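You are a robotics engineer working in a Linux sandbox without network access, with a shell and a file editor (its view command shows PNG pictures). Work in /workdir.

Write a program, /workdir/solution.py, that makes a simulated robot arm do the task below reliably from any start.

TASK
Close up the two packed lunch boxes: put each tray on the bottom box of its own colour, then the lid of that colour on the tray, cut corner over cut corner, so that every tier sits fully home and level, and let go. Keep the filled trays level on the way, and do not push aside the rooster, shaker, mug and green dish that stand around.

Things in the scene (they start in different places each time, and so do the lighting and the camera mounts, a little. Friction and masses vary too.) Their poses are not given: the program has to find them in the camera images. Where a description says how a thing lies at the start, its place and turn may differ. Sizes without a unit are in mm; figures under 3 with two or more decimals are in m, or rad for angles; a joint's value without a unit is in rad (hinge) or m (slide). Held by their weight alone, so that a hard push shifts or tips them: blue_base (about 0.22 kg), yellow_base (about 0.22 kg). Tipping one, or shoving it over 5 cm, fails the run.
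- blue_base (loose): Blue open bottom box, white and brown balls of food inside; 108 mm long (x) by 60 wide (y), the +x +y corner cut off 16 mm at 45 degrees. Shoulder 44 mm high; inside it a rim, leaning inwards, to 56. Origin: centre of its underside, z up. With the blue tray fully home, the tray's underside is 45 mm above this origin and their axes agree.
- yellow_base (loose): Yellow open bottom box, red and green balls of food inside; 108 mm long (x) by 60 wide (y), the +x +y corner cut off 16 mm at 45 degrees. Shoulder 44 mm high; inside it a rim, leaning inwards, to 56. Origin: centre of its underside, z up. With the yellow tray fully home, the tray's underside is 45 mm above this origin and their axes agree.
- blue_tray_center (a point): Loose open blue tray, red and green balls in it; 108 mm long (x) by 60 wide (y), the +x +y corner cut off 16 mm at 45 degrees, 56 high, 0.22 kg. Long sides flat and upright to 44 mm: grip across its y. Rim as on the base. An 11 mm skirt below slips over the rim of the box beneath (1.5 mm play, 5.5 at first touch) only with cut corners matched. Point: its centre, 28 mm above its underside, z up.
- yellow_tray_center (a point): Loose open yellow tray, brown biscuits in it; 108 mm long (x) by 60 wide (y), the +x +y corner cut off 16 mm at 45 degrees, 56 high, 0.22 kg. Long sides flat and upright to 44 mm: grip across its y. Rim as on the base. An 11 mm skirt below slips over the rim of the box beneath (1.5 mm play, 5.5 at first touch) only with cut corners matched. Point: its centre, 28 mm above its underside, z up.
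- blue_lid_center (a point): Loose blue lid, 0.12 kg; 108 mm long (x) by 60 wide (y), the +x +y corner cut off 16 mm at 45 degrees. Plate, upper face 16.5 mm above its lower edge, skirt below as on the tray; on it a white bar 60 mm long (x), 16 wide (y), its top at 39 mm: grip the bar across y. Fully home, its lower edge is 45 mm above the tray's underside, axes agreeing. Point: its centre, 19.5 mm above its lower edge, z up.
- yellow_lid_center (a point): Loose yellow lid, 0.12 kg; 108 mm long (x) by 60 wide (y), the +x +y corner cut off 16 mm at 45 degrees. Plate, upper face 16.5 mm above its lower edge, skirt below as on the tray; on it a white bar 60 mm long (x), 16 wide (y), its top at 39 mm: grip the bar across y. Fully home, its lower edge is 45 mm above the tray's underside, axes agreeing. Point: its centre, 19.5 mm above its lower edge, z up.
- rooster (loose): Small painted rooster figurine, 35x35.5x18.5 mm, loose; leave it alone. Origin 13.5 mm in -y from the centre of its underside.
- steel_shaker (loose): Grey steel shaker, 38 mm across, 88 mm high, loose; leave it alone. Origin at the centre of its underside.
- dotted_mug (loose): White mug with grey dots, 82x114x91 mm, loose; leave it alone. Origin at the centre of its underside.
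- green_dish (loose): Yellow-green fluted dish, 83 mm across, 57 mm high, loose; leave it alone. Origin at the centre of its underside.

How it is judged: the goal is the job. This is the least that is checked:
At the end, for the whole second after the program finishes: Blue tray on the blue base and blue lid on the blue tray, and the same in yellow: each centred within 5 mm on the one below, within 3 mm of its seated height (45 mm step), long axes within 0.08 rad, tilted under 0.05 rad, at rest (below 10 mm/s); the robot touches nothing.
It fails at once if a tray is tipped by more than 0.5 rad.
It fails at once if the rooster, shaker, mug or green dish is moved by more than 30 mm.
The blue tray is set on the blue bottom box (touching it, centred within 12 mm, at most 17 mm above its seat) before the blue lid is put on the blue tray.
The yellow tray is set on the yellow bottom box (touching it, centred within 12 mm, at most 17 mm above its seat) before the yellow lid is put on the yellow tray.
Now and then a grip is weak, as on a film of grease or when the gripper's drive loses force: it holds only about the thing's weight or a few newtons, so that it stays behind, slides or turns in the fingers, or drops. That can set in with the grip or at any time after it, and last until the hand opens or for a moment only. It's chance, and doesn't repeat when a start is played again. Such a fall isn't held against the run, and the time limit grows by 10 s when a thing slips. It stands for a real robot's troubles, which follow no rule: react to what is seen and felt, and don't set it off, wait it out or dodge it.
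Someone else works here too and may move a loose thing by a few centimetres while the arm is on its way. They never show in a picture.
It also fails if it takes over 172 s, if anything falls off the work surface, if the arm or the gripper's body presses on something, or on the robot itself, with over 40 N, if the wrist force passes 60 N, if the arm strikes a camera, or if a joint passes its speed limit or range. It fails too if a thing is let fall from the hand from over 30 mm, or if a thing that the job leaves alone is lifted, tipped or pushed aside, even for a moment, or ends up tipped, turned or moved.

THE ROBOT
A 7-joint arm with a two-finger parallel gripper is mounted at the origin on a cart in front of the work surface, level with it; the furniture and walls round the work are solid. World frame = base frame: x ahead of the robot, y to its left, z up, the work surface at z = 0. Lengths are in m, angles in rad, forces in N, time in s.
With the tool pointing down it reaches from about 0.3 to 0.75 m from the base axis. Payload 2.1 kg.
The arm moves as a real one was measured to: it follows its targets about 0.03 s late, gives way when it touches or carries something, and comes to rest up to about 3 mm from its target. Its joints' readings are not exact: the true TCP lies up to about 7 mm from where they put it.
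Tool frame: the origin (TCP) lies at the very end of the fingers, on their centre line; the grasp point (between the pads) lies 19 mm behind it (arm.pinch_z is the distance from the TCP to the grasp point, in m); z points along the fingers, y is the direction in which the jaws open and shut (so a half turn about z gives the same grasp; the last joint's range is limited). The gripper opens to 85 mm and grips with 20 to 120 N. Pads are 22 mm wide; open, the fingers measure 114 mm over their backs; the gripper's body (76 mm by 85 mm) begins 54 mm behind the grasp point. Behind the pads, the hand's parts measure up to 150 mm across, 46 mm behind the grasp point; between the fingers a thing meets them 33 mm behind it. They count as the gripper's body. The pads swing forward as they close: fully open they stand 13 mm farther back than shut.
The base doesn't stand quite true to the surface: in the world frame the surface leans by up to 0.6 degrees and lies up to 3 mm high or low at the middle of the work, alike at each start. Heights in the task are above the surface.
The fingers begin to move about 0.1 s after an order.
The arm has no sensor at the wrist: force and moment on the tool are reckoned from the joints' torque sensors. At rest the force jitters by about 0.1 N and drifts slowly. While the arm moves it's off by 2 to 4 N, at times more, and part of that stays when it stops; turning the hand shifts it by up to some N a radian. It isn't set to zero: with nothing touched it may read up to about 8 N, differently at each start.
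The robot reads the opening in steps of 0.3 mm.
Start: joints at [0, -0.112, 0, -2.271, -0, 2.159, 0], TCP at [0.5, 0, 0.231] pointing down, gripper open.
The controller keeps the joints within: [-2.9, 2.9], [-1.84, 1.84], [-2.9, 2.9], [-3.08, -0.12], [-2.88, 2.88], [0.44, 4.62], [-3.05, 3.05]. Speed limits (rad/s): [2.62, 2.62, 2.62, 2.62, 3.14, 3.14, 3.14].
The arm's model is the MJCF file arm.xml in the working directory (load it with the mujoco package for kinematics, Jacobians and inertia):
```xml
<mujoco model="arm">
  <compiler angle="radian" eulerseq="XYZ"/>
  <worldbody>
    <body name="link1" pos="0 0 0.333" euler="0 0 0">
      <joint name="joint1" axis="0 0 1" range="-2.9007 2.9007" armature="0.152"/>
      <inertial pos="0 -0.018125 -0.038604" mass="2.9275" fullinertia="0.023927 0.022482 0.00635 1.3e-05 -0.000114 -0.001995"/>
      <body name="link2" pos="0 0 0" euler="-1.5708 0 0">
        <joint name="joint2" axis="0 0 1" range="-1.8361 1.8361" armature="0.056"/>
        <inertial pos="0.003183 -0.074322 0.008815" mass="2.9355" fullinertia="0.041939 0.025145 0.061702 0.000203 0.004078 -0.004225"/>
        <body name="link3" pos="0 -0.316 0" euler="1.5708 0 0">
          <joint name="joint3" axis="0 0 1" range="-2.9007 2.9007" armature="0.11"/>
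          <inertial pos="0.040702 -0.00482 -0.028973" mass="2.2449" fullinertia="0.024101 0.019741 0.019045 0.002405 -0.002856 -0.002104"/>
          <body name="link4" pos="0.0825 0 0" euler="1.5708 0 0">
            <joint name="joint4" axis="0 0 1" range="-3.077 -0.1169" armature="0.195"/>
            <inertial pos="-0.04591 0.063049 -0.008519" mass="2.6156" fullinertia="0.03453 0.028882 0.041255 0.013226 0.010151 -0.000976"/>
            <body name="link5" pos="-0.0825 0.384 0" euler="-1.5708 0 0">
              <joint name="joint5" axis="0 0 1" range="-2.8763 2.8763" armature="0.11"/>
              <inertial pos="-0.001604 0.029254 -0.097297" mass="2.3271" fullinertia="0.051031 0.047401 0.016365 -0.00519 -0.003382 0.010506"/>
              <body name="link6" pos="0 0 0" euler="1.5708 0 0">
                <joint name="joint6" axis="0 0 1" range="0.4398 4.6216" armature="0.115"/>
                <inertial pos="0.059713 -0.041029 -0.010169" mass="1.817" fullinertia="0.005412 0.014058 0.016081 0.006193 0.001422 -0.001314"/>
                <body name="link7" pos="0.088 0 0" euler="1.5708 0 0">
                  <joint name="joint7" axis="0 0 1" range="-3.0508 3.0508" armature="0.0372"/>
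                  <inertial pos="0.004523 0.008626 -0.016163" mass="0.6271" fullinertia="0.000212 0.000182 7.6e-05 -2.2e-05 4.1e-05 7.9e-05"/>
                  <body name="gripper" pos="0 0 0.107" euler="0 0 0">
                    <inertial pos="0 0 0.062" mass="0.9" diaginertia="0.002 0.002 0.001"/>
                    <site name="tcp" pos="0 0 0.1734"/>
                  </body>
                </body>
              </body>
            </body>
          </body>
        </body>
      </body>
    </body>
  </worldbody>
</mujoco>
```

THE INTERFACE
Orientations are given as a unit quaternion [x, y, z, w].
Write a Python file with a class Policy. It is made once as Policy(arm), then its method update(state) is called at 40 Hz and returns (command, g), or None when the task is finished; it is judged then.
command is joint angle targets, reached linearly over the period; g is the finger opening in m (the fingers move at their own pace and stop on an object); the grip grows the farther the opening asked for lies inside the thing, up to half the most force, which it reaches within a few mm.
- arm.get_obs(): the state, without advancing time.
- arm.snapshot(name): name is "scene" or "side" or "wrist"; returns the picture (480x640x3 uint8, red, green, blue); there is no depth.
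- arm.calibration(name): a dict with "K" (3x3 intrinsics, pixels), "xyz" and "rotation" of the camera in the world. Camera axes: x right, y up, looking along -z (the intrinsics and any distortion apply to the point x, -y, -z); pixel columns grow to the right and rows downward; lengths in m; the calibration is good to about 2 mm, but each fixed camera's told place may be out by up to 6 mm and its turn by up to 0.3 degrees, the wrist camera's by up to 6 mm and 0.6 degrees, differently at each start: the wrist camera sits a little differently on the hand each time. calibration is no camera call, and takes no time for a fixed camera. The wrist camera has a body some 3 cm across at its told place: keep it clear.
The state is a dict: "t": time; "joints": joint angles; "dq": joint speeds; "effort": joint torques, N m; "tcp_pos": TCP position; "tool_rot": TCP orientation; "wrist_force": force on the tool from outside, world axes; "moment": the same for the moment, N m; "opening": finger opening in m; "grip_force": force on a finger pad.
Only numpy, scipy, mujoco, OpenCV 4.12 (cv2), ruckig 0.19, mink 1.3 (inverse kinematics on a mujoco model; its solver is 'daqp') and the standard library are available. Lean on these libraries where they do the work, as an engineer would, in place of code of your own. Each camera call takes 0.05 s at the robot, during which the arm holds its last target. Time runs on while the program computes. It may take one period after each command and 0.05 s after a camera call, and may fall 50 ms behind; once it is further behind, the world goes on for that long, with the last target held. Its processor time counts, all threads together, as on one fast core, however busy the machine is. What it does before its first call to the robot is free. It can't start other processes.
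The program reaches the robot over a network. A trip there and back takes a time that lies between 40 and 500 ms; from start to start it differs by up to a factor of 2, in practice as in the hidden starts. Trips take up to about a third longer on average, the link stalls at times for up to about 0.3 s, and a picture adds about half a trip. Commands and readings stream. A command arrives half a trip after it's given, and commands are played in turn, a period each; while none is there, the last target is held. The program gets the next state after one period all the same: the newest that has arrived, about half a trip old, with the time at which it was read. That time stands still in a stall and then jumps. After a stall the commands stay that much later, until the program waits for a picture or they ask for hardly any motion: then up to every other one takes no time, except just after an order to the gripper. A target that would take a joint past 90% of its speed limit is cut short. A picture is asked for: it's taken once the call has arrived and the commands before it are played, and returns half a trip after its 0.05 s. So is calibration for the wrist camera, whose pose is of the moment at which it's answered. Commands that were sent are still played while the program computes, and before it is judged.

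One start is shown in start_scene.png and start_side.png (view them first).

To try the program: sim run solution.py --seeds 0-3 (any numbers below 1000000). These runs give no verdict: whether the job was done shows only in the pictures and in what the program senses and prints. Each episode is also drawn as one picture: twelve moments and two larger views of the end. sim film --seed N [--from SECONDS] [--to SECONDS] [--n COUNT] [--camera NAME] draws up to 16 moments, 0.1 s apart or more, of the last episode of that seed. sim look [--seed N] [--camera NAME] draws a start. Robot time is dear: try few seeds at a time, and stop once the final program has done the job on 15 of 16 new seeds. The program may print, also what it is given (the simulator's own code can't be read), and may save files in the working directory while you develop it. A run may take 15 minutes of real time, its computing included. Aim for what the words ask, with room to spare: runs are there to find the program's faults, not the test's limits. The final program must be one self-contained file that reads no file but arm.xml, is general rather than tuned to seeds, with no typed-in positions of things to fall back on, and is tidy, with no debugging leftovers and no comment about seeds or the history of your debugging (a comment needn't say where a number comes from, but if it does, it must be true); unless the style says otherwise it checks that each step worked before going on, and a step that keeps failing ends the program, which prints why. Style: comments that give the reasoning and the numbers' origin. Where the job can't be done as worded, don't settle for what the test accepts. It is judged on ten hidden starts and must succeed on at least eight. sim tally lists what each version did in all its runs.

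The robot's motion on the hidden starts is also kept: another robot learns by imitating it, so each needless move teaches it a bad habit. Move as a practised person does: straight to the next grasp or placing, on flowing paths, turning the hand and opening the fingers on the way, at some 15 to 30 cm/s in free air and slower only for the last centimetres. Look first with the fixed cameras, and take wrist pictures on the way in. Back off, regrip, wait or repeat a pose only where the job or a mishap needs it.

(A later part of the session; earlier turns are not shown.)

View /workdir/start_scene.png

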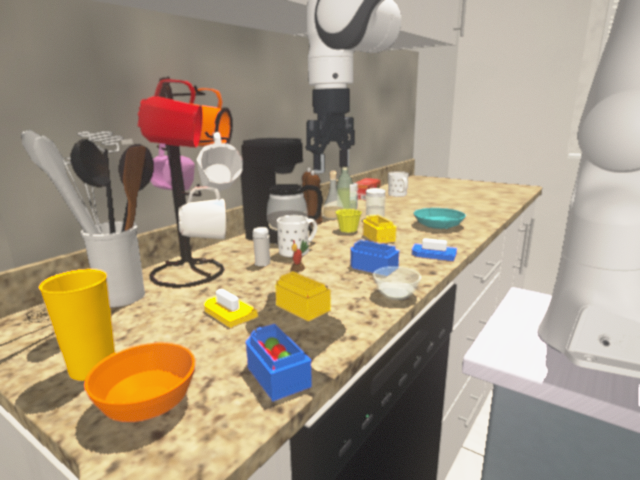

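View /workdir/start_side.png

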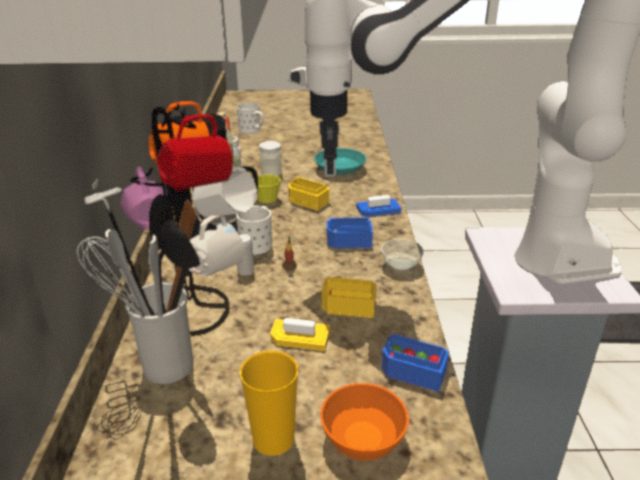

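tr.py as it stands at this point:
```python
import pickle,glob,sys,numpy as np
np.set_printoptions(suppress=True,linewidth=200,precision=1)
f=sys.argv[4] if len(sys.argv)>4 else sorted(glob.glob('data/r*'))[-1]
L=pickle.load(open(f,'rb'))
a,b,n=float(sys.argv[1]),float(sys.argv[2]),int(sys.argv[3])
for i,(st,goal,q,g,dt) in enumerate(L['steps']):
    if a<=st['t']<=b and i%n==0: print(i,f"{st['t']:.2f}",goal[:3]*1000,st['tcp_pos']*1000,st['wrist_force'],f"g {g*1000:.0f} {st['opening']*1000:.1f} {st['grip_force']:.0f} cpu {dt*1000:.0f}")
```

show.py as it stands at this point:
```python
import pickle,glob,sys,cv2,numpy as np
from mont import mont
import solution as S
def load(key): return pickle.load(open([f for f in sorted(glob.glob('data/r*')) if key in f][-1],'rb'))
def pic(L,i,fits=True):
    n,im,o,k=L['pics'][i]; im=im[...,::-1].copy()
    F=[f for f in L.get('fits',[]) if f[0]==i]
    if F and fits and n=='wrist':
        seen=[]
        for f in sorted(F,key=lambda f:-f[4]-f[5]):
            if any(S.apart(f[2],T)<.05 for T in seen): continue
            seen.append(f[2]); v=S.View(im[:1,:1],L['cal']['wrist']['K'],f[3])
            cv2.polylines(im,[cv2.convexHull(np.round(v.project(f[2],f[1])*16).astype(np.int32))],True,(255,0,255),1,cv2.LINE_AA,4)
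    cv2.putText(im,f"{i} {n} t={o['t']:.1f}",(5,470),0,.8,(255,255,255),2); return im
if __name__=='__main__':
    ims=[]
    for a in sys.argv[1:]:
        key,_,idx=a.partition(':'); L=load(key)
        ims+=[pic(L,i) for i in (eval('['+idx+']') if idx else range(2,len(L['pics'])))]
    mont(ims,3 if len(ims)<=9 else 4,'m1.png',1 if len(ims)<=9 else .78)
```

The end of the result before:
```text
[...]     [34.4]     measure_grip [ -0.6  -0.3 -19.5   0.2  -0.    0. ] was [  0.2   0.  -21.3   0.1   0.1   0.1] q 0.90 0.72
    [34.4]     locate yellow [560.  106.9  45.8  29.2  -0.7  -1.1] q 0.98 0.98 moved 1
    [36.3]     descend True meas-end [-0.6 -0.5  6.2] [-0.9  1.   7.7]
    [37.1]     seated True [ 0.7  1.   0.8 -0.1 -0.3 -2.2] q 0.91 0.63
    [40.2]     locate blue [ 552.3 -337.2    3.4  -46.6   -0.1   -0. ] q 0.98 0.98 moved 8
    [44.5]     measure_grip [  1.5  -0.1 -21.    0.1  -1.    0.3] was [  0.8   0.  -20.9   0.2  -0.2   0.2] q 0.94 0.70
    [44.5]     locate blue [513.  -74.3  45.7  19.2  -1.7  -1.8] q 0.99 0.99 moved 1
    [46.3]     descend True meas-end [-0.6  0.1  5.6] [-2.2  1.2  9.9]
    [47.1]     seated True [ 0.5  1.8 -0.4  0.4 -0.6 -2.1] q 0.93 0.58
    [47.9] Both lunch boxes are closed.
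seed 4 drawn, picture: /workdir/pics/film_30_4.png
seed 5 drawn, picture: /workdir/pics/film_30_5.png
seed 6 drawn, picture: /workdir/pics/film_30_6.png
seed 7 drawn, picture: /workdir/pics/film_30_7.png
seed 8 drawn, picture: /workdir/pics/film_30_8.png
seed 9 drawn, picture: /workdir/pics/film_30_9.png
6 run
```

```bash
cd /workdir; python tr.py 17.9 20.6 2 data/r1799216906352840369.pkl; echo; python tr.py 23.4 25.3 2 data/r1799216906352840369.pkl; echo;  python tr.py 36.0 37.8 2 data/r1799216985617451127.pkl; echo; python tr.py 15.8 17.8 2 data/r1799216986425684278.pkl; echo; python tr.py 5.8 8 2 data/r1799216906287997865.pkl; rm m1.png; python show.py 0369:6,7,8,9 1127:4,13 4278:7 7865:4 0369:-1
```

View /workdir/m1.png

```text
540 17.92 [ 464.4 -369.6   19.5] [ 463.1 -369.3   40.4] [-1.4  2.7  0.9] g 78 78.1 0 cpu 0
542 17.94 [ 464.4 -369.6   17.8] [ 463.1 -369.2   38.9] [-1.7  2.9  0.2] g 78 78.1 0 cpu 0
544 17.98 [ 464.4 -369.6   16.4] [ 463.  -369.2   36.2] [-1.8  3.   0.1] g 78 78.1 0 cpu 0
546 18.06 [ 464.4 -369.6   15.3] [ 463.  -369.2   31.1] [-2.3  2.6 -0.4] g 78 78.1 0 cpu 0
548 18.12 [ 464.4 -369.6   14.5] [ 463.1 -369.3   27.7] [-2.   2.7 -0.7] g 78 78.1 0 cpu 1
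550 18.17 [ 464.4 -369.6   14. ] [ 463.2 -369.3   25.5] [-2.4  2.6  0.1] g 78 78.1 0 cpu 0
552 18.22 [ 464.4 -369.6   13.8] [ 463.3 -369.4   23.5] [-1.9  3.2  0.8] g 35 78.1 0 cpu 0
554 18.26 [ 464.4 -369.6   13.7] [ 463.3 -369.4   21.9] [-2.1  3.   1.2] g 35 78.1 0 cpu 0
556 18.30 [ 464.4 -369.6   13.6] [ 463.3 -369.4   20.3] [-2.   2.7  1.5] g 35 78.1 0 cpu 1
558 18.34 [ 464.4 -369.6   13.6] [ 463.2 -369.4   18.7] [-2.3  2.2  1.3] g 35 78.1 0 cpu 1
560 18.42 [ 464.4 -369.6   13.6] [ 463.3 -369.4   16. ] [-1.6  2.9  1. ] g 35 78.1 0 cpu 0
562 18.47 [ 464.4 -369.6   13.6] [ 463.3 -369.4   14.6] [-2.   2.7  0.8] g 35 78.1 0 cpu 0
564 18.52 [ 464.4 -369.6   13.6] [ 463.4 -369.5   13.8] [-1.8  2.5  0.7] g 35 78.1 0 cpu 1
566 18.57 [ 464.4 -369.6   13.6] [ 463.5 -369.5   13.4] [-1.7  2.6  1.1] g 35 78.1 0 cpu 0
568 18.62 [ 464.4 -369.6   13.6] [ 463.5 -369.6   13.4] [-1.9  2.8  1.4] g 35 78.1 0 cpu 0
570 18.66 [ 464.4 -369.6   13.6] [ 463.6 -369.6   13.5] [-1.8  2.6  1.1] g 35 78.1 0 cpu 0
572 18.71 [ 464.4 -369.6   13.6] [ 463.7 -369.7   13.6] [-1.5  2.5  1.3] g 35 73.5 0 cpu 0
574 18.74 [ 464.4 -369.6   13.6] [ 463.7 -369.7   13.6] [-1.7  2.3  1.1] g 35 68.9 0 cpu 0
576 18.79 [ 464.4 -369.6   13.6] [ 463.7 -369.7   13.6] [-1.7  2.4  1.1] g 35 61.7 0 cpu 0
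578 18.87 [ 464.4 -369.6   13.8] [ 464.4 -370.2   14.7] [-1.3  1.7 -1.5] g 35 59.1 67 cpu 0
580 18.88 [ 464.4 -369.6   14.4] [ 464.3 -370.2   14.6] [-1.5  1.6 -1.6] g 35 59.1 67 cpu 0
582 18.92 [ 464.4 -369.6   15.9] [ 464.  -369.9   13.8] [-7.5  7.7 28.9] g 35 59.1 72 cpu 0
584 19.01 [ 464.4 -369.6   18.4] [ 464.1 -370.    13.9] [-2.   2.7  0.7] g 35 59.1 68 cpu 0
586 19.06 [ 464.4 -369.6   22.4] [ 464.1 -370.    13.9] [-1.9  2.8  2.1] g 35 59.1 68 cpu 0
588 19.12 [ 464.4 -369.6   28. ] [ 464.1 -370.    13.9] [-1.3  2.   1.2] g 35 59.1 68 cpu 0
590 19.18 [ 464.4 -369.6   35.2] [ 464.1 -370.    13.9] [-1.6  2.2  0.9] g 35 59.4 55 cpu 1
592 19.23 [ 464.4 -369.6   44. ] [ 464.1 -370.    13.9] [-1.1  1.9 -0.1] g 35 59.7 30 cpu 0
594 19.26 [ 464.4 -369.6   54. ] [ 464.1 -370.    13.9] [-1.1  2.   0. ] g 35 59.7 28 cpu 0
596 19.32 [ 464.4 -369.6   65. ] [ 464.1 -370.1   14. ] [-1.7  2.5 -0.2] g 35 59.7 27 cpu 0
598 19.37 [ 464.4 -369.5   76.6] [ 464.3 -370.2   14.3] [-1.7  2.5 -2.3] g 35 59.7 27 cpu 0
600 19.42 [ 464.5 -369.1   88.2] [ 464.4 -370.4   15.7] [-1.   2.4 -2.4] g 35 59.7 26 cpu 0
602 19.46 [ 464.9 -368.    99.3] [ 464.7 -370.6   18.4] [-1.3  2.1 -3.4] g 35 59.7 24 cpu 1
604 19.51 [ 465.6 -365.9  109.3] [ 465.2 -370.9   24.1] [-1.7  2.6 -3.5] g 35 59.7 19 cpu 0
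606 19.55 [ 466.8 -362.3  118.1] [ 465.6 -371.3   31. ] [-0.7  2.4 -2.9] g 35 59.7 15 cpu 0
608 19.62 [ 468.5 -357.   125.3] [ 466.2 -371.8   47.1] [-1.2  2.2 -1. ] g 35 56.3 0 cpu 0
610 19.67 [ 470.7 -350.3  131. ] [ 466.3 -371.9   57.4] [-0.5  2.4  0.3] g 78 49.9 0 cpu 1
612 19.72 [ 473.1 -342.9  135.2] [ 466.1 -371.6   70.1] [-1.7  1.6  1.4] g 78 42.2 0 cpu 0
614 19.76 [ 475.6 -335.6  138.1] [ 465.7 -371.4   80.5] [-1.1  1.9  2. ] g 78 36.2 0 cpu 0
616 19.82 [ 477.7 -329.6  140.2] [ 465.3 -370.7   94.3] [-2.2  2.1  1.7] g 78 35.0 0 cpu 0
618 19.87 [ 479.  -325.8  141.8] [ 465.3 -369.6  105.2] [-1.1  2.2  1. ] g 78 35.0 0 cpu 1
620 19.93 [ 479.5 -325.   143.4] [ 465.9 -366.9  116.3] [-1.4  2.1  1.1] g 78 35.0 0 cpu 0
622 19.97 [ 479.1 -327.3  145.1] [ 467.  -363.7  123.1] [-2.1  1.7  1.3] g 78 35.0 0 cpu 0
624 20.02 [ 477.7 -332.4  147. ] [ 469.4 -357.9  129.8] [-2.4  1.8  1.8] g 78 35.0 0 cpu 0
626 20.07 [ 475.8 -339.3  149. ] [ 472.4 -350.2  134.8] [-1.8  3.   0.3] g 78 35.0 0 cpu 1
628 20.10 [ 473.6 -347.1  151. ] [ 474.6 -344.3  137.2] [-1.   2.3  1. ] g 78 38.5 0 cpu 0
630 20.15 [ 471.4 -354.6  152.8] [ 477.8 -335.2  139.5] [-0.6  4.4  1.6] g 78 45.9 0 cpu 0
632 20.15 [ 469.5 -361.   154.2] [ 477.8 -335.2  139.5] [-0.6  4.4  1.6] g 78 45.9 0 cpu 1
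634 20.15 [ 468.1 -365.8  155.3] [ 477.8 -335.2  139.5] [-0.6  4.4  1.6] g 78 45.9 0 cpu 0
636 20.15 [ 467.2 -368.9  156. ] [ 477.8 -335.2  139.5] [-0.6  4.4  1.6] g 78 45.9 0 cpu 1
638 20.37 [ 466.7 -370.8  156.4] [ 480.9 -325.3  144.3] [-0.8  4.5 -0.3] g 78 76.6 0 cpu 0
640 20.43 [ 466.4 -371.7  156.6] [ 477.7 -333.1  146.8] [-1.9  2.7  1.7] g 78 78.1 0 cpu 0
642 20.46 [ 466.4 -371.9  156.7] [ 475.7 -337.5  148.2] [-2.4  1.5  1.3] g 78 78.1 0 cpu 0
644 20.51 [ 466.3 -372.   156.7] [ 473.5 -342.6  149.7] [-2.8  1.8  0.7] g 78 78.1 0 cpu 0
646 20.57 [ 466.3 -372.   156.7] [ 472.1 -348.4  151.4] [-1.   2.1  1.2] g 78 78.1 0 cpu 0
648 20.60 [ 466.3 -372.   156.7] [ 471.3 -352.5  152.4] [-1.4  1.9  0.9] g 78 78.1 0 cpu 0

742 23.41 [ 466.2 -369.3   12.9] [ 464.9 -369.1   23.7] [-2.2  1.8  1.7] g 78 78.1 0 cpu 0
744 23.46 [ 466.2 -369.3   12.4] [ 465.  -369.1   21.4] [-1.2  1.8  1.6] g 78 78.1 0 cpu 0
746 23.51 [ 466.2 -369.3   12.1] [ 465.  -369.1   19.2] [-2.4  1.4  1. ] g 78 78.1 0 cpu 0
748 23.56 [ 466.2 -369.3   11.9] [ 465.1 -369.1   17.1] [-2.2  2.1  0.5] g 35 78.1 0 cpu 0
750 23.59 [ 466.2 -369.3   11.9] [ 465.1 -369.1   15.9] [-2.2  2.   1.2] g 35 78.1 0 cpu 0
752 23.64 [ 466.2 -369.3   11.9] [ 465.1 -369.2   14.3] [-1.6  1.8  1.3] g 35 78.1 0 cpu 0
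754 23.71 [ 466.2 -369.3   11.9] [ 465.2 -369.2   12.7] [-2.   1.6  1.1] g 35 78.1 0 cpu 0
756 23.75 [ 466.2 -369.3   11.9] [ 465.2 -369.2   12.2] [-1.9  1.7  0.8] g 35 78.1 0 cpu 1
758 23.80 [ 466.2 -369.3   11.9] [ 465.3 -369.3   11.8] [-2.   2.   1.2] g 35 78.1 0 cpu 0
760 23.85 [ 466.2 -369.3   11.9] [ 465.3 -369.3   11.8] [-1.9  1.9  1.1] g 35 78.1 0 cpu 0
762 23.92 [ 466.2 -369.3   11.9] [ 465.4 -369.4   11.9] [-2.   1.8  0.7] g 35 77.5 0 cpu 0
764 23.95 [ 466.2 -369.3   11.9] [ 465.4 -369.4   11.9] [-1.9  1.8  0.7] g 35 73.5 0 cpu 0
766 23.98 [ 466.2 -369.3   11.9] [ 465.5 -369.4   11.9] [-1.9  1.6  0.8] g 35 68.9 0 cpu 1
768 24.07 [ 466.2 -369.3   11.9] [ 465.8 -369.6   12.6] [-1.6  1.5  0.3] g 35 59.1 68 cpu 0
770 24.10 [ 466.2 -369.3   12.3] [ 466.2 -369.9   13.2] [-1.1  1.1 -0.4] g 35 59.1 67 cpu 0
772 24.15 [ 466.2 -369.3   13.3] [ 465.9 -369.7   12.5] [-1.7  1.4 -1.7] g 35 59.1 67 cpu 0
774 24.18 [ 466.2 -369.3   15.3] [ 465.9 -369.6   12.3] [-1.2  1.4 -0.4] g 35 59.1 68 cpu 0
776 24.23 [ 466.2 -369.3   18.5] [ 466.  -369.6   12.3] [-1.8  1.5  1.2] g 35 59.1 68 cpu 0
778 24.31 [ 466.2 -369.3   23.3] [ 466.  -369.7   12.3] [-2.1  1.9  2.2] g 35 59.1 68 cpu 0
780 24.35 [ 466.2 -369.3   29.7] [ 466.  -369.7   12.2] [-1.4  1.2  0.7] g 35 59.4 38 cpu 0
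782 24.41 [ 466.2 -369.3   37.7] [ 466.  -369.7   12.2] [-1.5  1.   0.4] g 35 59.7 33 cpu 0
784 24.46 [ 466.2 -369.3   47.1] [ 466.  -369.7   12.2] [-1.6  1.2  0.1] g 35 59.7 33 cpu 0
786 24.51 [ 466.2 -369.3   57.7] [ 466.1 -369.7   12.3] [-1.6  1.3 -1.5] g 35 59.7 33 cpu 0
788 24.54 [ 466.2 -369.3   69.1] [ 466.2 -369.8   12.6] [-1.7  1.6 -2.7] g 35 59.7 32 cpu 0
790 24.59 [ 466.3 -369.2   80.8] [ 466.4 -370.    14.1] [-1.5  1.2 -3.9] g 35 59.7 31 cpu 0
792 24.67 [ 466.5 -368.6   92.2] [ 467.  -370.5   20.9] [-1.5  1.7 -3.6] g 35 59.7 24 cpu 0
794 24.70 [ 466.9 -367.1  102.9] [ 467.4 -370.8   26. ] [-1.8  1.7 -2.7] g 35 59.7 20 cpu 0
796 24.73 [ 467.8 -364.5  112.5] [ 467.7 -371.    32.2] [-2.7  2.8 -2.2] g 35 59.7 16 cpu 0
798 24.77 [ 469.1 -360.3  120.8] [ 467.9 -371.3   41.3] [-1.4  2.6 -2.2] g 35 58.8 22 cpu 0
800 24.82 [ 470.9 -354.4  127.4] [ 468.3 -371.6   53.6] [-2.6  2.2  1. ] g 78 52.2 0 cpu 2
802 24.88 [ 473.1 -347.4  132.6] [ 468.1 -371.3   66.4] [-0.8  1.4  0.1] g 78 44.8 0 cpu 0
804 24.95 [ 475.5 -340.2  136.3] [ 467.5 -370.8   85. ] [-1.7  2.5  1.1] g 78 35.3 0 cpu 0
806 25.00 [ 477.6 -333.5  138.9] [ 467.1 -370.2   96.5] [-2.   1.9  0.7] g 78 35.0 0 cpu 0
808 25.06 [ 479.3 -328.6  140.9] [ 467.2 -368.7  108.6] [-2.1  1.9  1.9] g 78 35.0 0 cpu 0
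810 25.11 [ 480.2 -326.3  142.5] [ 467.9 -365.9  117.7] [-1.9  1.4  1.9] g 78 35.0 0 cpu 0
812 25.16 [ 480.2 -327.1  144.2] [ 469.6 -361.4  125.5] [-2.2  1.7  1.2] g 78 35.0 0 cpu 0
814 25.21 [ 479.4 -330.8  146.1] [ 472.2 -354.9  131.6] [-1.7  1.6  2.4] g 78 35.0 0 cpu 0
816 25.23 [ 477.8 -336.8  148.1] [ 473.7 -350.9  134.1] [-2.5  1.8  2.5] g 78 35.0 0 cpu 1
818 25.27 [ 475.9 -344.1  150.2] [ 476.3 -343.7  137.2] [-1.9  2.8  2.8] g 78 39.6 0 cpu 0

1220 36.05 [502.8 297.4  22.4] [501.3 296.7  25.9] [-1.4  1.7  2.2] g 50 49.9 0 cpu 0
1222 36.08 [502.8 297.4  22.1] [501.3 296.7  24.9] [-1.1  1.9  2.3] g 50 49.9 0 cpu 0
1224 36.13 [502.8 297.4  21.9] [501.4 296.8  23.6] [-1.   2.6  2. ] g 0 49.9 0 cpu 0
1226 36.19 [502.8 297.4  21.8] [501.5 296.8  22.6] [-1.3  2.6  1.6] g 0 49.9 0 cpu 0
1228 36.25 [502.8 297.4  21.8] [501.5 296.8  21.9] [-1.4  2.6  1.5] g 0 49.9 0 cpu 0
1230 36.29 [502.8 297.4  21.8] [501.6 296.8  21.7] [-1.6  2.4  1.7] g 0 49.9 0 cpu 0
1232 36.35 [502.8 297.4  21.8] [501.6 296.8  21.6] [-1.3  2.6  1.7] g 0 49.9 0 cpu 0
1234 36.39 [502.8 297.4  21.8] [501.6 296.9  21.6] [-1.4  2.3  1.5] g 0 47.6 0 cpu 0
1236 36.42 [502.8 297.4  21.8] [501.7 296.9  21.7] [-1.3  2.5  1.5] g 0 43.0 0 cpu 0
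1238 36.50 [502.8 297.4  21.8] [501.7 296.9  21.7] [-1.4  2.3  1.5] g 0 31.9 0 cpu 0
1240 36.54 [502.8 297.4  21.8] [501.7 296.9  21.7] [-1.5  2.3  1.5] g 0 25.5 0 cpu 0
1242 36.60 [502.8 297.4  21.8] [501.7 296.9  21.7] [-1.1  2.9  1.4] g 0 16.6 1 cpu 0
1244 36.62 [502.8 297.4  21.9] [502.  297.1  22.1] [-1.7  2.   1.5] g 0 14.6 60 cpu 0
1246 36.68 [502.8 297.4  22.2] [502.4 297.3  22.4] [-0.8  2.   1.3] g 0 14.6 60 cpu 0
1248 36.72 [502.8 297.4  23.2] [502.2 297.2  22.1] [-1.1  1.9  1.2] g 0 14.6 60 cpu 0
1250 36.78 [502.8 297.4  25.2] [502.3 297.1  22. ] [-1.5  1.9  3.9] g 0 14.6 61 cpu 1
1252 36.84 [502.8 297.4  28.4] [502.3 297.1  22. ] [-1.7  1.6  3.8] g 0 14.6 60 cpu 0
1254 36.89 [502.8 297.4  33.2] [502.2 297.1  22. ] [-1.1  1.8  1.8] g 0 15.8 11 cpu 0
1256 36.95 [502.8 297.4  39.6] [502.3 297.1  22. ] [-1.3  1.5  2. ] g 0 16.1 3 cpu 1
1258 36.98 [502.8 297.4  47.6] [502.4 297.2  22.2] [-1.3  1.5  1.4] g 0 16.1 3 cpu 0
1260 37.04 [502.8 297.4  57.1] [502.9 297.5  23.9] [-1.4  1.8  0.1] g 0 16.1 2 cpu 0
1262 37.09 [502.8 297.4  67.6] [503.3 297.8  27.5] [-1.9  1.5 -0.4] g 0 16.1 2 cpu 0
1264 37.13 [502.8 297.4  79. ] [503.6 297.9  32.3] [-1.5  1.8 -0.3] g 0 16.1 2 cpu 0
1266 37.20 [502.8 297.4  90.8] [504.1 298.2  43.3] [-0.6  1.  -0.1] g 0 15.8 0 cpu 0
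1268 37.25 [502.8 297.4 102.8] [504.4 298.3  53.9] [-0.7  1.7 -0.2] g 50 8.3 0 cpu 1
1270 37.29 [502.8 297.4 114.9] [504.4 298.3  63.5] [-1.4 -0.1 -0.7] g 50 1.7 0 cpu 2
1272 37.33 [502.9 297.5 126.8] [504.3 298.2  73.6] [-1.8  0.7 -0.1] g 50 0.0 0 cpu 1
1274 37.40 [503.  297.5 138.2] [503.8 298.   90.1] [-1.2  2.  -0.2] g 50 0.0 0 cpu 0
1276 37.45 [503.2 297.6 148.9] [503.6 297.9 102.3] [-0.9  0.1  1. ] g 50 0.0 0 cpu 1
1278 37.48 [503.4 297.7 158.4] [503.6 297.8 110.4] [-0.8 -0.1  0.9] g 50 0.0 0 cpu 0
1280 37.54 [503.6 297.9 166.5] [503.6 297.8 124.3] [-1.4  0.9  1.1] g 50 4.6 0 cpu 0
1282 37.59 [503.8 298.  173. ] [503.7 297.9 136. ] [-1.4  0.2  1.5] g 50 12.1 0 cpu 0
1284 37.64 [504.  298.1 177.8] [503.8 297.9 147.1] [-1.7  1.1  1.4] g 50 19.5 0 cpu 0
1286 37.67 [504.1 298.2 181.1] [503.9 298.  152.4] [-2.1  2.   0.9] g 50 23.2 0 cpu 0
1288 37.74 [504.2 298.2 183.1] [503.9 298.  166.3] [-3.1  2.2  2.1] g 50 34.4 0 cpu 0
1290 37.78 [504.3 298.3 184.1] [504.  298.  172.4] [-3.2  1.9  2.8] g 50 40.8 0 cpu 1

488 15.81 [348.  323.5  14.2] [347.  322.3  25.1] [-0.8 -1.4 -0.9] g 78 78.1 0 cpu 0
490 15.85 [348.  323.5  13. ] [347.  322.3  23.1] [-0.9 -1.  -0.4] g 78 78.1 0 cpu 0
492 15.90 [348.  323.5  12.1] [347.  322.3  20.7] [-0.5 -1.6 -1.1] g 78 78.1 0 cpu 0
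494 15.96 [348.  323.5  11.5] [347.  322.3  18.1] [-0.7 -1.4 -0.8] g 78 78.1 0 cpu 0
496 16.01 [348.  323.5  11.2] [347.  322.3  16. ] [-1.5 -2.1 -0.6] g 78 78.1 0 cpu 0
498 16.06 [348.  323.5  11. ] [347.1 322.3  14.2] [-1.9 -2.1 -0.8] g 35 78.1 0 cpu 0
500 16.10 [348.  323.5  11. ] [347.1 322.4  13. ] [-1.8 -1.8 -1.2] g 35 78.1 0 cpu 0
502 16.16 [348.  323.5  11. ] [347.2 322.4  11.9] [-2.4 -2.  -1.2] g 35 78.1 0 cpu 0
504 16.20 [348.  323.5  11. ] [347.2 322.5  11.4] [-2.2 -1.9 -1. ] g 35 78.1 0 cpu 0
506 16.23 [348.  323.5  11. ] [347.2 322.5  11.1] [-2.2 -1.7 -1.1] g 35 78.1 0 cpu 0
508 16.31 [348.  323.5  11. ] [347.3 322.5  11. ] [-2.5 -1.6 -0.8] g 35 78.1 0 cpu 0
510 16.33 [348.  323.5  11. ] [347.3 322.6  11. ] [-2.3 -1.7 -0.8] g 35 78.1 0 cpu 0
512 16.40 [348.  323.5  11. ] [347.3 322.6  11.1] [-2.4 -2.  -0.6] g 35 71.2 0 cpu 0
514 16.46 [348.  323.5  11. ] [347.4 322.6  11.1] [-2.4 -1.8 -0.7] g 35 62.9 0 cpu 1
516 16.49 [348.  323.5  11.1] [347.8 323.   11.6] [-3.  -3.2 -1.6] g 35 59.1 66 cpu 0
518 16.55 [348.  323.5  11.8] [348.2 323.4  12.3] [-1.8 -2.7 -2.8] g 35 59.1 68 cpu 0
520 16.60 [348.  323.5  13.2] [347.8 323.1  11.6] [-4.6 -5.3  5.1] g 35 59.1 69 cpu 1
522 16.66 [348.  323.5  15.8] [347.9 323.1  11.6] [-2.4 -3.3 -0.8] g 35 59.1 69 cpu 0
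524 16.71 [348.  323.5  19.8] [347.9 323.2  11.6] [-2.7 -3.4  0.6] g 35 59.1 69 cpu 0
526 16.76 [348.  323.5  25.4] [347.9 323.2  11.6] [-2.  -2.6 -1.4] g 35 59.7 32 cpu 0
528 16.81 [348.  323.5  32.6] [347.9 323.2  11.6] [-2.2 -2.5 -2.3] g 35 60.0 9 cpu 0
530 16.86 [348.  323.5  41.3] [348.  323.3  11.7] [-2.4 -3.1 -2.5] g 35 60.0 7 cpu 0
532 16.88 [348.  323.5  51.4] [348.  323.3  11.9] [-2.5 -3.5 -2.8] g 35 60.0 7 cpu 1
534 16.95 [348.  323.5  62.4] [348.2 323.5  13.9] [-2.8 -3.4 -3.3] g 35 60.0 7 cpu 0
536 16.98 [348.  323.5  74. ] [348.4 323.6  16.4] [-2.7 -4.  -4.3] g 35 60.0 6 cpu 0
538 17.06 [348.1 323.3  85.7] [349.2 324.3  26.1] [-2.6 -2.6 -3.6] g 35 60.0 5 cpu 0
540 17.09 [348.7 322.5  96.9] [349.4 324.6  32.2] [-2.8 -3.4 -3.4] g 35 60.0 3 cpu 0
542 17.09 [349.7 320.8 107.2] [349.4 324.6  32.2] [-2.8 -3.4 -3.4] g 35 60.0 3 cpu 0
544 17.21 [351.3 318.3 116.4] [350.  325.1  58.6] [-1.9 -1.2 -2.5] g 78 47.9 0 cpu 0
546 17.26 [353.3 315.3 124.3] [349.7 324.8  70.7] [-2.2 -2.2 -0.6] g 78 40.2 0 cpu 0
548 17.29 [355.4 312.2 131. ] [349.4 324.5  77.9] [-1.6 -2.1 -0.1] g 78 35.9 0 cpu 0
550 17.35 [357.2 309.6 136.5] [348.7 323.8  88.3] [-2.2 -2.4 -1.6] g 78 35.0 0 cpu 0
552 17.41 [358.4 308.1 140.9] [348.7 323.2  98.4] [-1.8 -1.4 -1.4] g 78 35.0 0 cpu 1
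554 17.46 [358.9 307.8 144.6] [349.6 322.2 107.9] [-2.2 -1.  -0. ] g 78 35.0 0 cpu 0
556 17.50 [358.6 308.9 147.6] [351.  320.5 116.2] [-2.1 -1.2  0.2] g 78 35.0 0 cpu 0
558 17.56 [357.5 311.1 150.2] [353.7 316.4 127.1] [-2.4 -1.3  0.4] g 78 39.6 0 cpu 0
560 17.60 [355.9 314.2 152.4] [355.9 312.8 133.5] [-2.2 -2.   0.9] g 78 45.9 0 cpu 1
562 17.64 [354.1 317.5 154.3] [357.9 309.4 138.4] [-1.5 -2.4  0.9] g 78 51.9 0 cpu 0
564 17.68 [352.4 320.6 155.8] [359.4 306.8 141.8] [-0.8 -3.   0.6] g 78 58.0 0 cpu 0
566 17.75 [351.1 322.9 156.9] [360.3 305.6 145.2] [-1.3 -2.3  0.3] g 78 67.7 0 cpu 0
568 17.80 [350.3 324.2 157.5] [360.  306.9 147. ] [-1.6 -2.2  0.1] g 78 74.6 0 cpu 0

130 5.84 [ 495.1 -239.3   16.9] [ 493.7 -239.1   24.6] [ 1.  -3.5 -0.1] g 78 78.1 0 cpu 0
132 5.89 [ 495.1 -239.3   15.5] [ 493.7 -239.1   22.2] [ 1.2 -2.8 -0.1] g 78 78.1 0 cpu 0
134 5.93 [ 495.1 -239.3   14.4] [ 493.7 -239.1   20.4] [ 1.  -2.4 -0.1] g 78 78.1 0 cpu 0
136 5.98 [ 495.1 -239.3   13.7] [ 493.8 -239.2   18.3] [ 1.2 -1.9  0. ] g 78 78.1 0 cpu 0
138 6.04 [ 495.1 -239.3   13.2] [ 493.9 -239.2   16.2] [ 1.7 -1.8 -0.3] g 78 78.1 0 cpu 1
140 6.09 [ 495.1 -239.3   13. ] [ 493.9 -239.2   14.8] [ 1.7 -2.  -0.6] g 35 78.1 0 cpu 0
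142 6.14 [ 495.1 -239.3   12.9] [ 493.9 -239.2   13.8] [ 1.4 -2.  -0.3] g 35 78.1 0 cpu 0
144 6.19 [ 495.1 -239.3   12.9] [ 494.  -239.3   13.1] [ 1.1 -2.2 -0.2] g 35 78.1 0 cpu 0
146 6.24 [ 495.1 -239.3   12.9] [ 494.  -239.3   12.8] [ 1.2 -2.2 -0.3] g 35 78.1 0 cpu 0
148 6.28 [ 495.1 -239.3   12.9] [ 494.1 -239.3   12.8] [ 1.2 -2.1 -0.3] g 35 78.1 0 cpu 1
150 6.34 [ 495.1 -239.3   12.9] [ 494.1 -239.3   12.8] [ 1.3 -2.1 -0.2] g 35 77.5 0 cpu 1
152 6.39 [ 495.1 -239.3   12.9] [ 494.2 -239.4   12.9] [ 1.2 -2.  -0.1] g 35 71.2 0 cpu 1
154 6.44 [ 495.1 -239.3   12.9] [ 494.2 -239.4   12.9] [ 1.3 -2.1 -0.2] g 35 64.0 0 cpu 0
156 6.48 [ 495.1 -239.3   12.9] [ 494.5 -239.4   13.3] [ 0.2 -1.4 -1.6] g 35 59.1 67 cpu 2
158 6.54 [ 495.1 -239.3   13.3] [ 495.2 -239.6   14.3] [ 2.4 -1.9 -1. ] g 35 59.1 67 cpu 0
160 6.58 [ 495.1 -239.3   14.3] [ 494.8 -239.5   13.6] [ 1.6 -2.2 -1.4] g 35 59.1 67 cpu 0
162 6.63 [ 495.1 -239.3   16.2] [ 494.8 -239.5   13.4] [ 2.1 -2.4 -1.3] g 35 59.1 68 cpu 1
164 6.68 [ 495.1 -239.3   19.5] [ 494.7 -239.4   13.3] [ 2.  -2.4 -0.8] g 35 59.1 68 cpu 0
166 6.73 [ 495.1 -239.3   24.3] [ 494.8 -239.4   13.3] [ 2.  -2.5 -0.5] g 35 59.1 68 cpu 0
168 6.79 [ 495.1 -239.3   30.7] [ 494.8 -239.5   13.3] [ 2.1 -2.4 -1.9] g 35 59.1 68 cpu 1
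170 6.84 [ 495.1 -239.3   38.7] [ 495.  -239.5   13.7] [ 1.9 -2.7 -3.4] g 35 59.1 68 cpu 0
172 6.87 [ 495.1 -239.3   48.1] [ 495.1 -239.6   14.3] [ 1.4 -2.4 -3.9] g 35 59.1 68 cpu 1
174 6.94 [ 495.1 -239.3   58.7] [ 495.8 -239.9   19.2] [ 1.4 -1.6 -5.2] g 35 59.1 68 cpu 0
176 6.99 [ 495.1 -239.1   69.9] [ 496.3 -240.2   25.8] [ 0.7 -1.5 -5.6] g 35 59.1 68 cpu 0
178 7.04 [ 495.  -238.5   81.2] [ 496.9 -240.4   34.8] [ 0.4 -2.2 -4.8] g 35 59.1 67 cpu 0
180 7.09 [ 494.9 -237.    91.9] [ 497.1 -240.6   45.7] [ 0.5 -3.  -3.5] g 35 59.7 29 cpu 0
182 7.14 [ 494.8 -234.2  101.5] [ 497.2 -240.6   57.8] [ 1.1 -2.9 -3.1] g 35 59.7 14 cpu 0
184 7.19 [ 494.5 -229.8  109.8] [ 496.9 -240.4   70.2] [ 0.7 -2.7 -2.5] g 35 58.8 72 cpu 0
186 7.24 [ 494.1 -223.6  116.4] [ 496.3 -240.    82.1] [-0.  -3.  -2.3] g 35 58.8 72 cpu 0
188 7.29 [ 493.6 -215.9  121.5] [ 495.8 -238.9   93.3] [-0.3 -3.4 -3. ] g 35 58.8 72 cpu 0
190 7.33 [ 493.  -207.1  124.9] [ 495.5 -237.2  101.7] [-0.5 -3.2 -1.9] g 35 58.8 72 cpu 1
192 7.38 [ 492.4 -197.9  127.1] [ 495.2 -233.7  110.3] [ 1.  -4.4 -2.1] g 35 58.8 72 cpu 0
194 7.42 [ 491.9 -188.9  128.2] [ 495.1 -230.   115.1] [ 0.1 -3.7 -1.8] g 35 58.8 72 cpu 0
196 7.48 [ 491.3 -180.9  128.7] [ 494.8 -219.6  122.1] [ 1.  -2.8 -1.3] g 35 58.8 72 cpu 0
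198 7.53 [ 490.9 -174.4  128.7] [ 494.4 -209.6  125.2] [ 1.1 -1.9 -1.4] g 35 58.8 72 cpu 1
200 7.58 [ 490.6 -169.6  128.7] [ 493.8 -198.8  126.9] [ 1.2 -2.7 -2.2] g 35 58.8 72 cpu 0
202 7.64 [ 490.4 -166.6  128.7] [ 492.4 -186.5  127.5] [ 0.8 -0.9 -3.1] g 35 58.8 72 cpu 0
204 7.69 [ 490.3 -164.8  128.7] [ 491.5 -177.6  127.6] [-0.2 -1.8 -2.3] g 35 58.8 72 cpu 0
206 7.74 [ 490.3 -164.1  128.7] [ 491.  -170.9  127.4] [-0.1 -0.9 -2.3] g 35 58.8 72 cpu 0
208 7.78 [ 490.3 -163.8  128.7] [ 490.7 -167.   127.1] [ 0.1 -0.9 -2.6] g 35 58.8 72 cpu 0
210 7.84 [ 490.2 -163.8  128.7] [ 490.3 -164.1  126.8] [ 0.2 -1.4 -3.3] g 35 58.8 72 cpu 0
212 7.89 [ 490.2 -163.8  128.7] [ 490.1 -163.3  126.7] [-0.2 -1.7 -3.2] g 35 58.8 72 cpu 0
```

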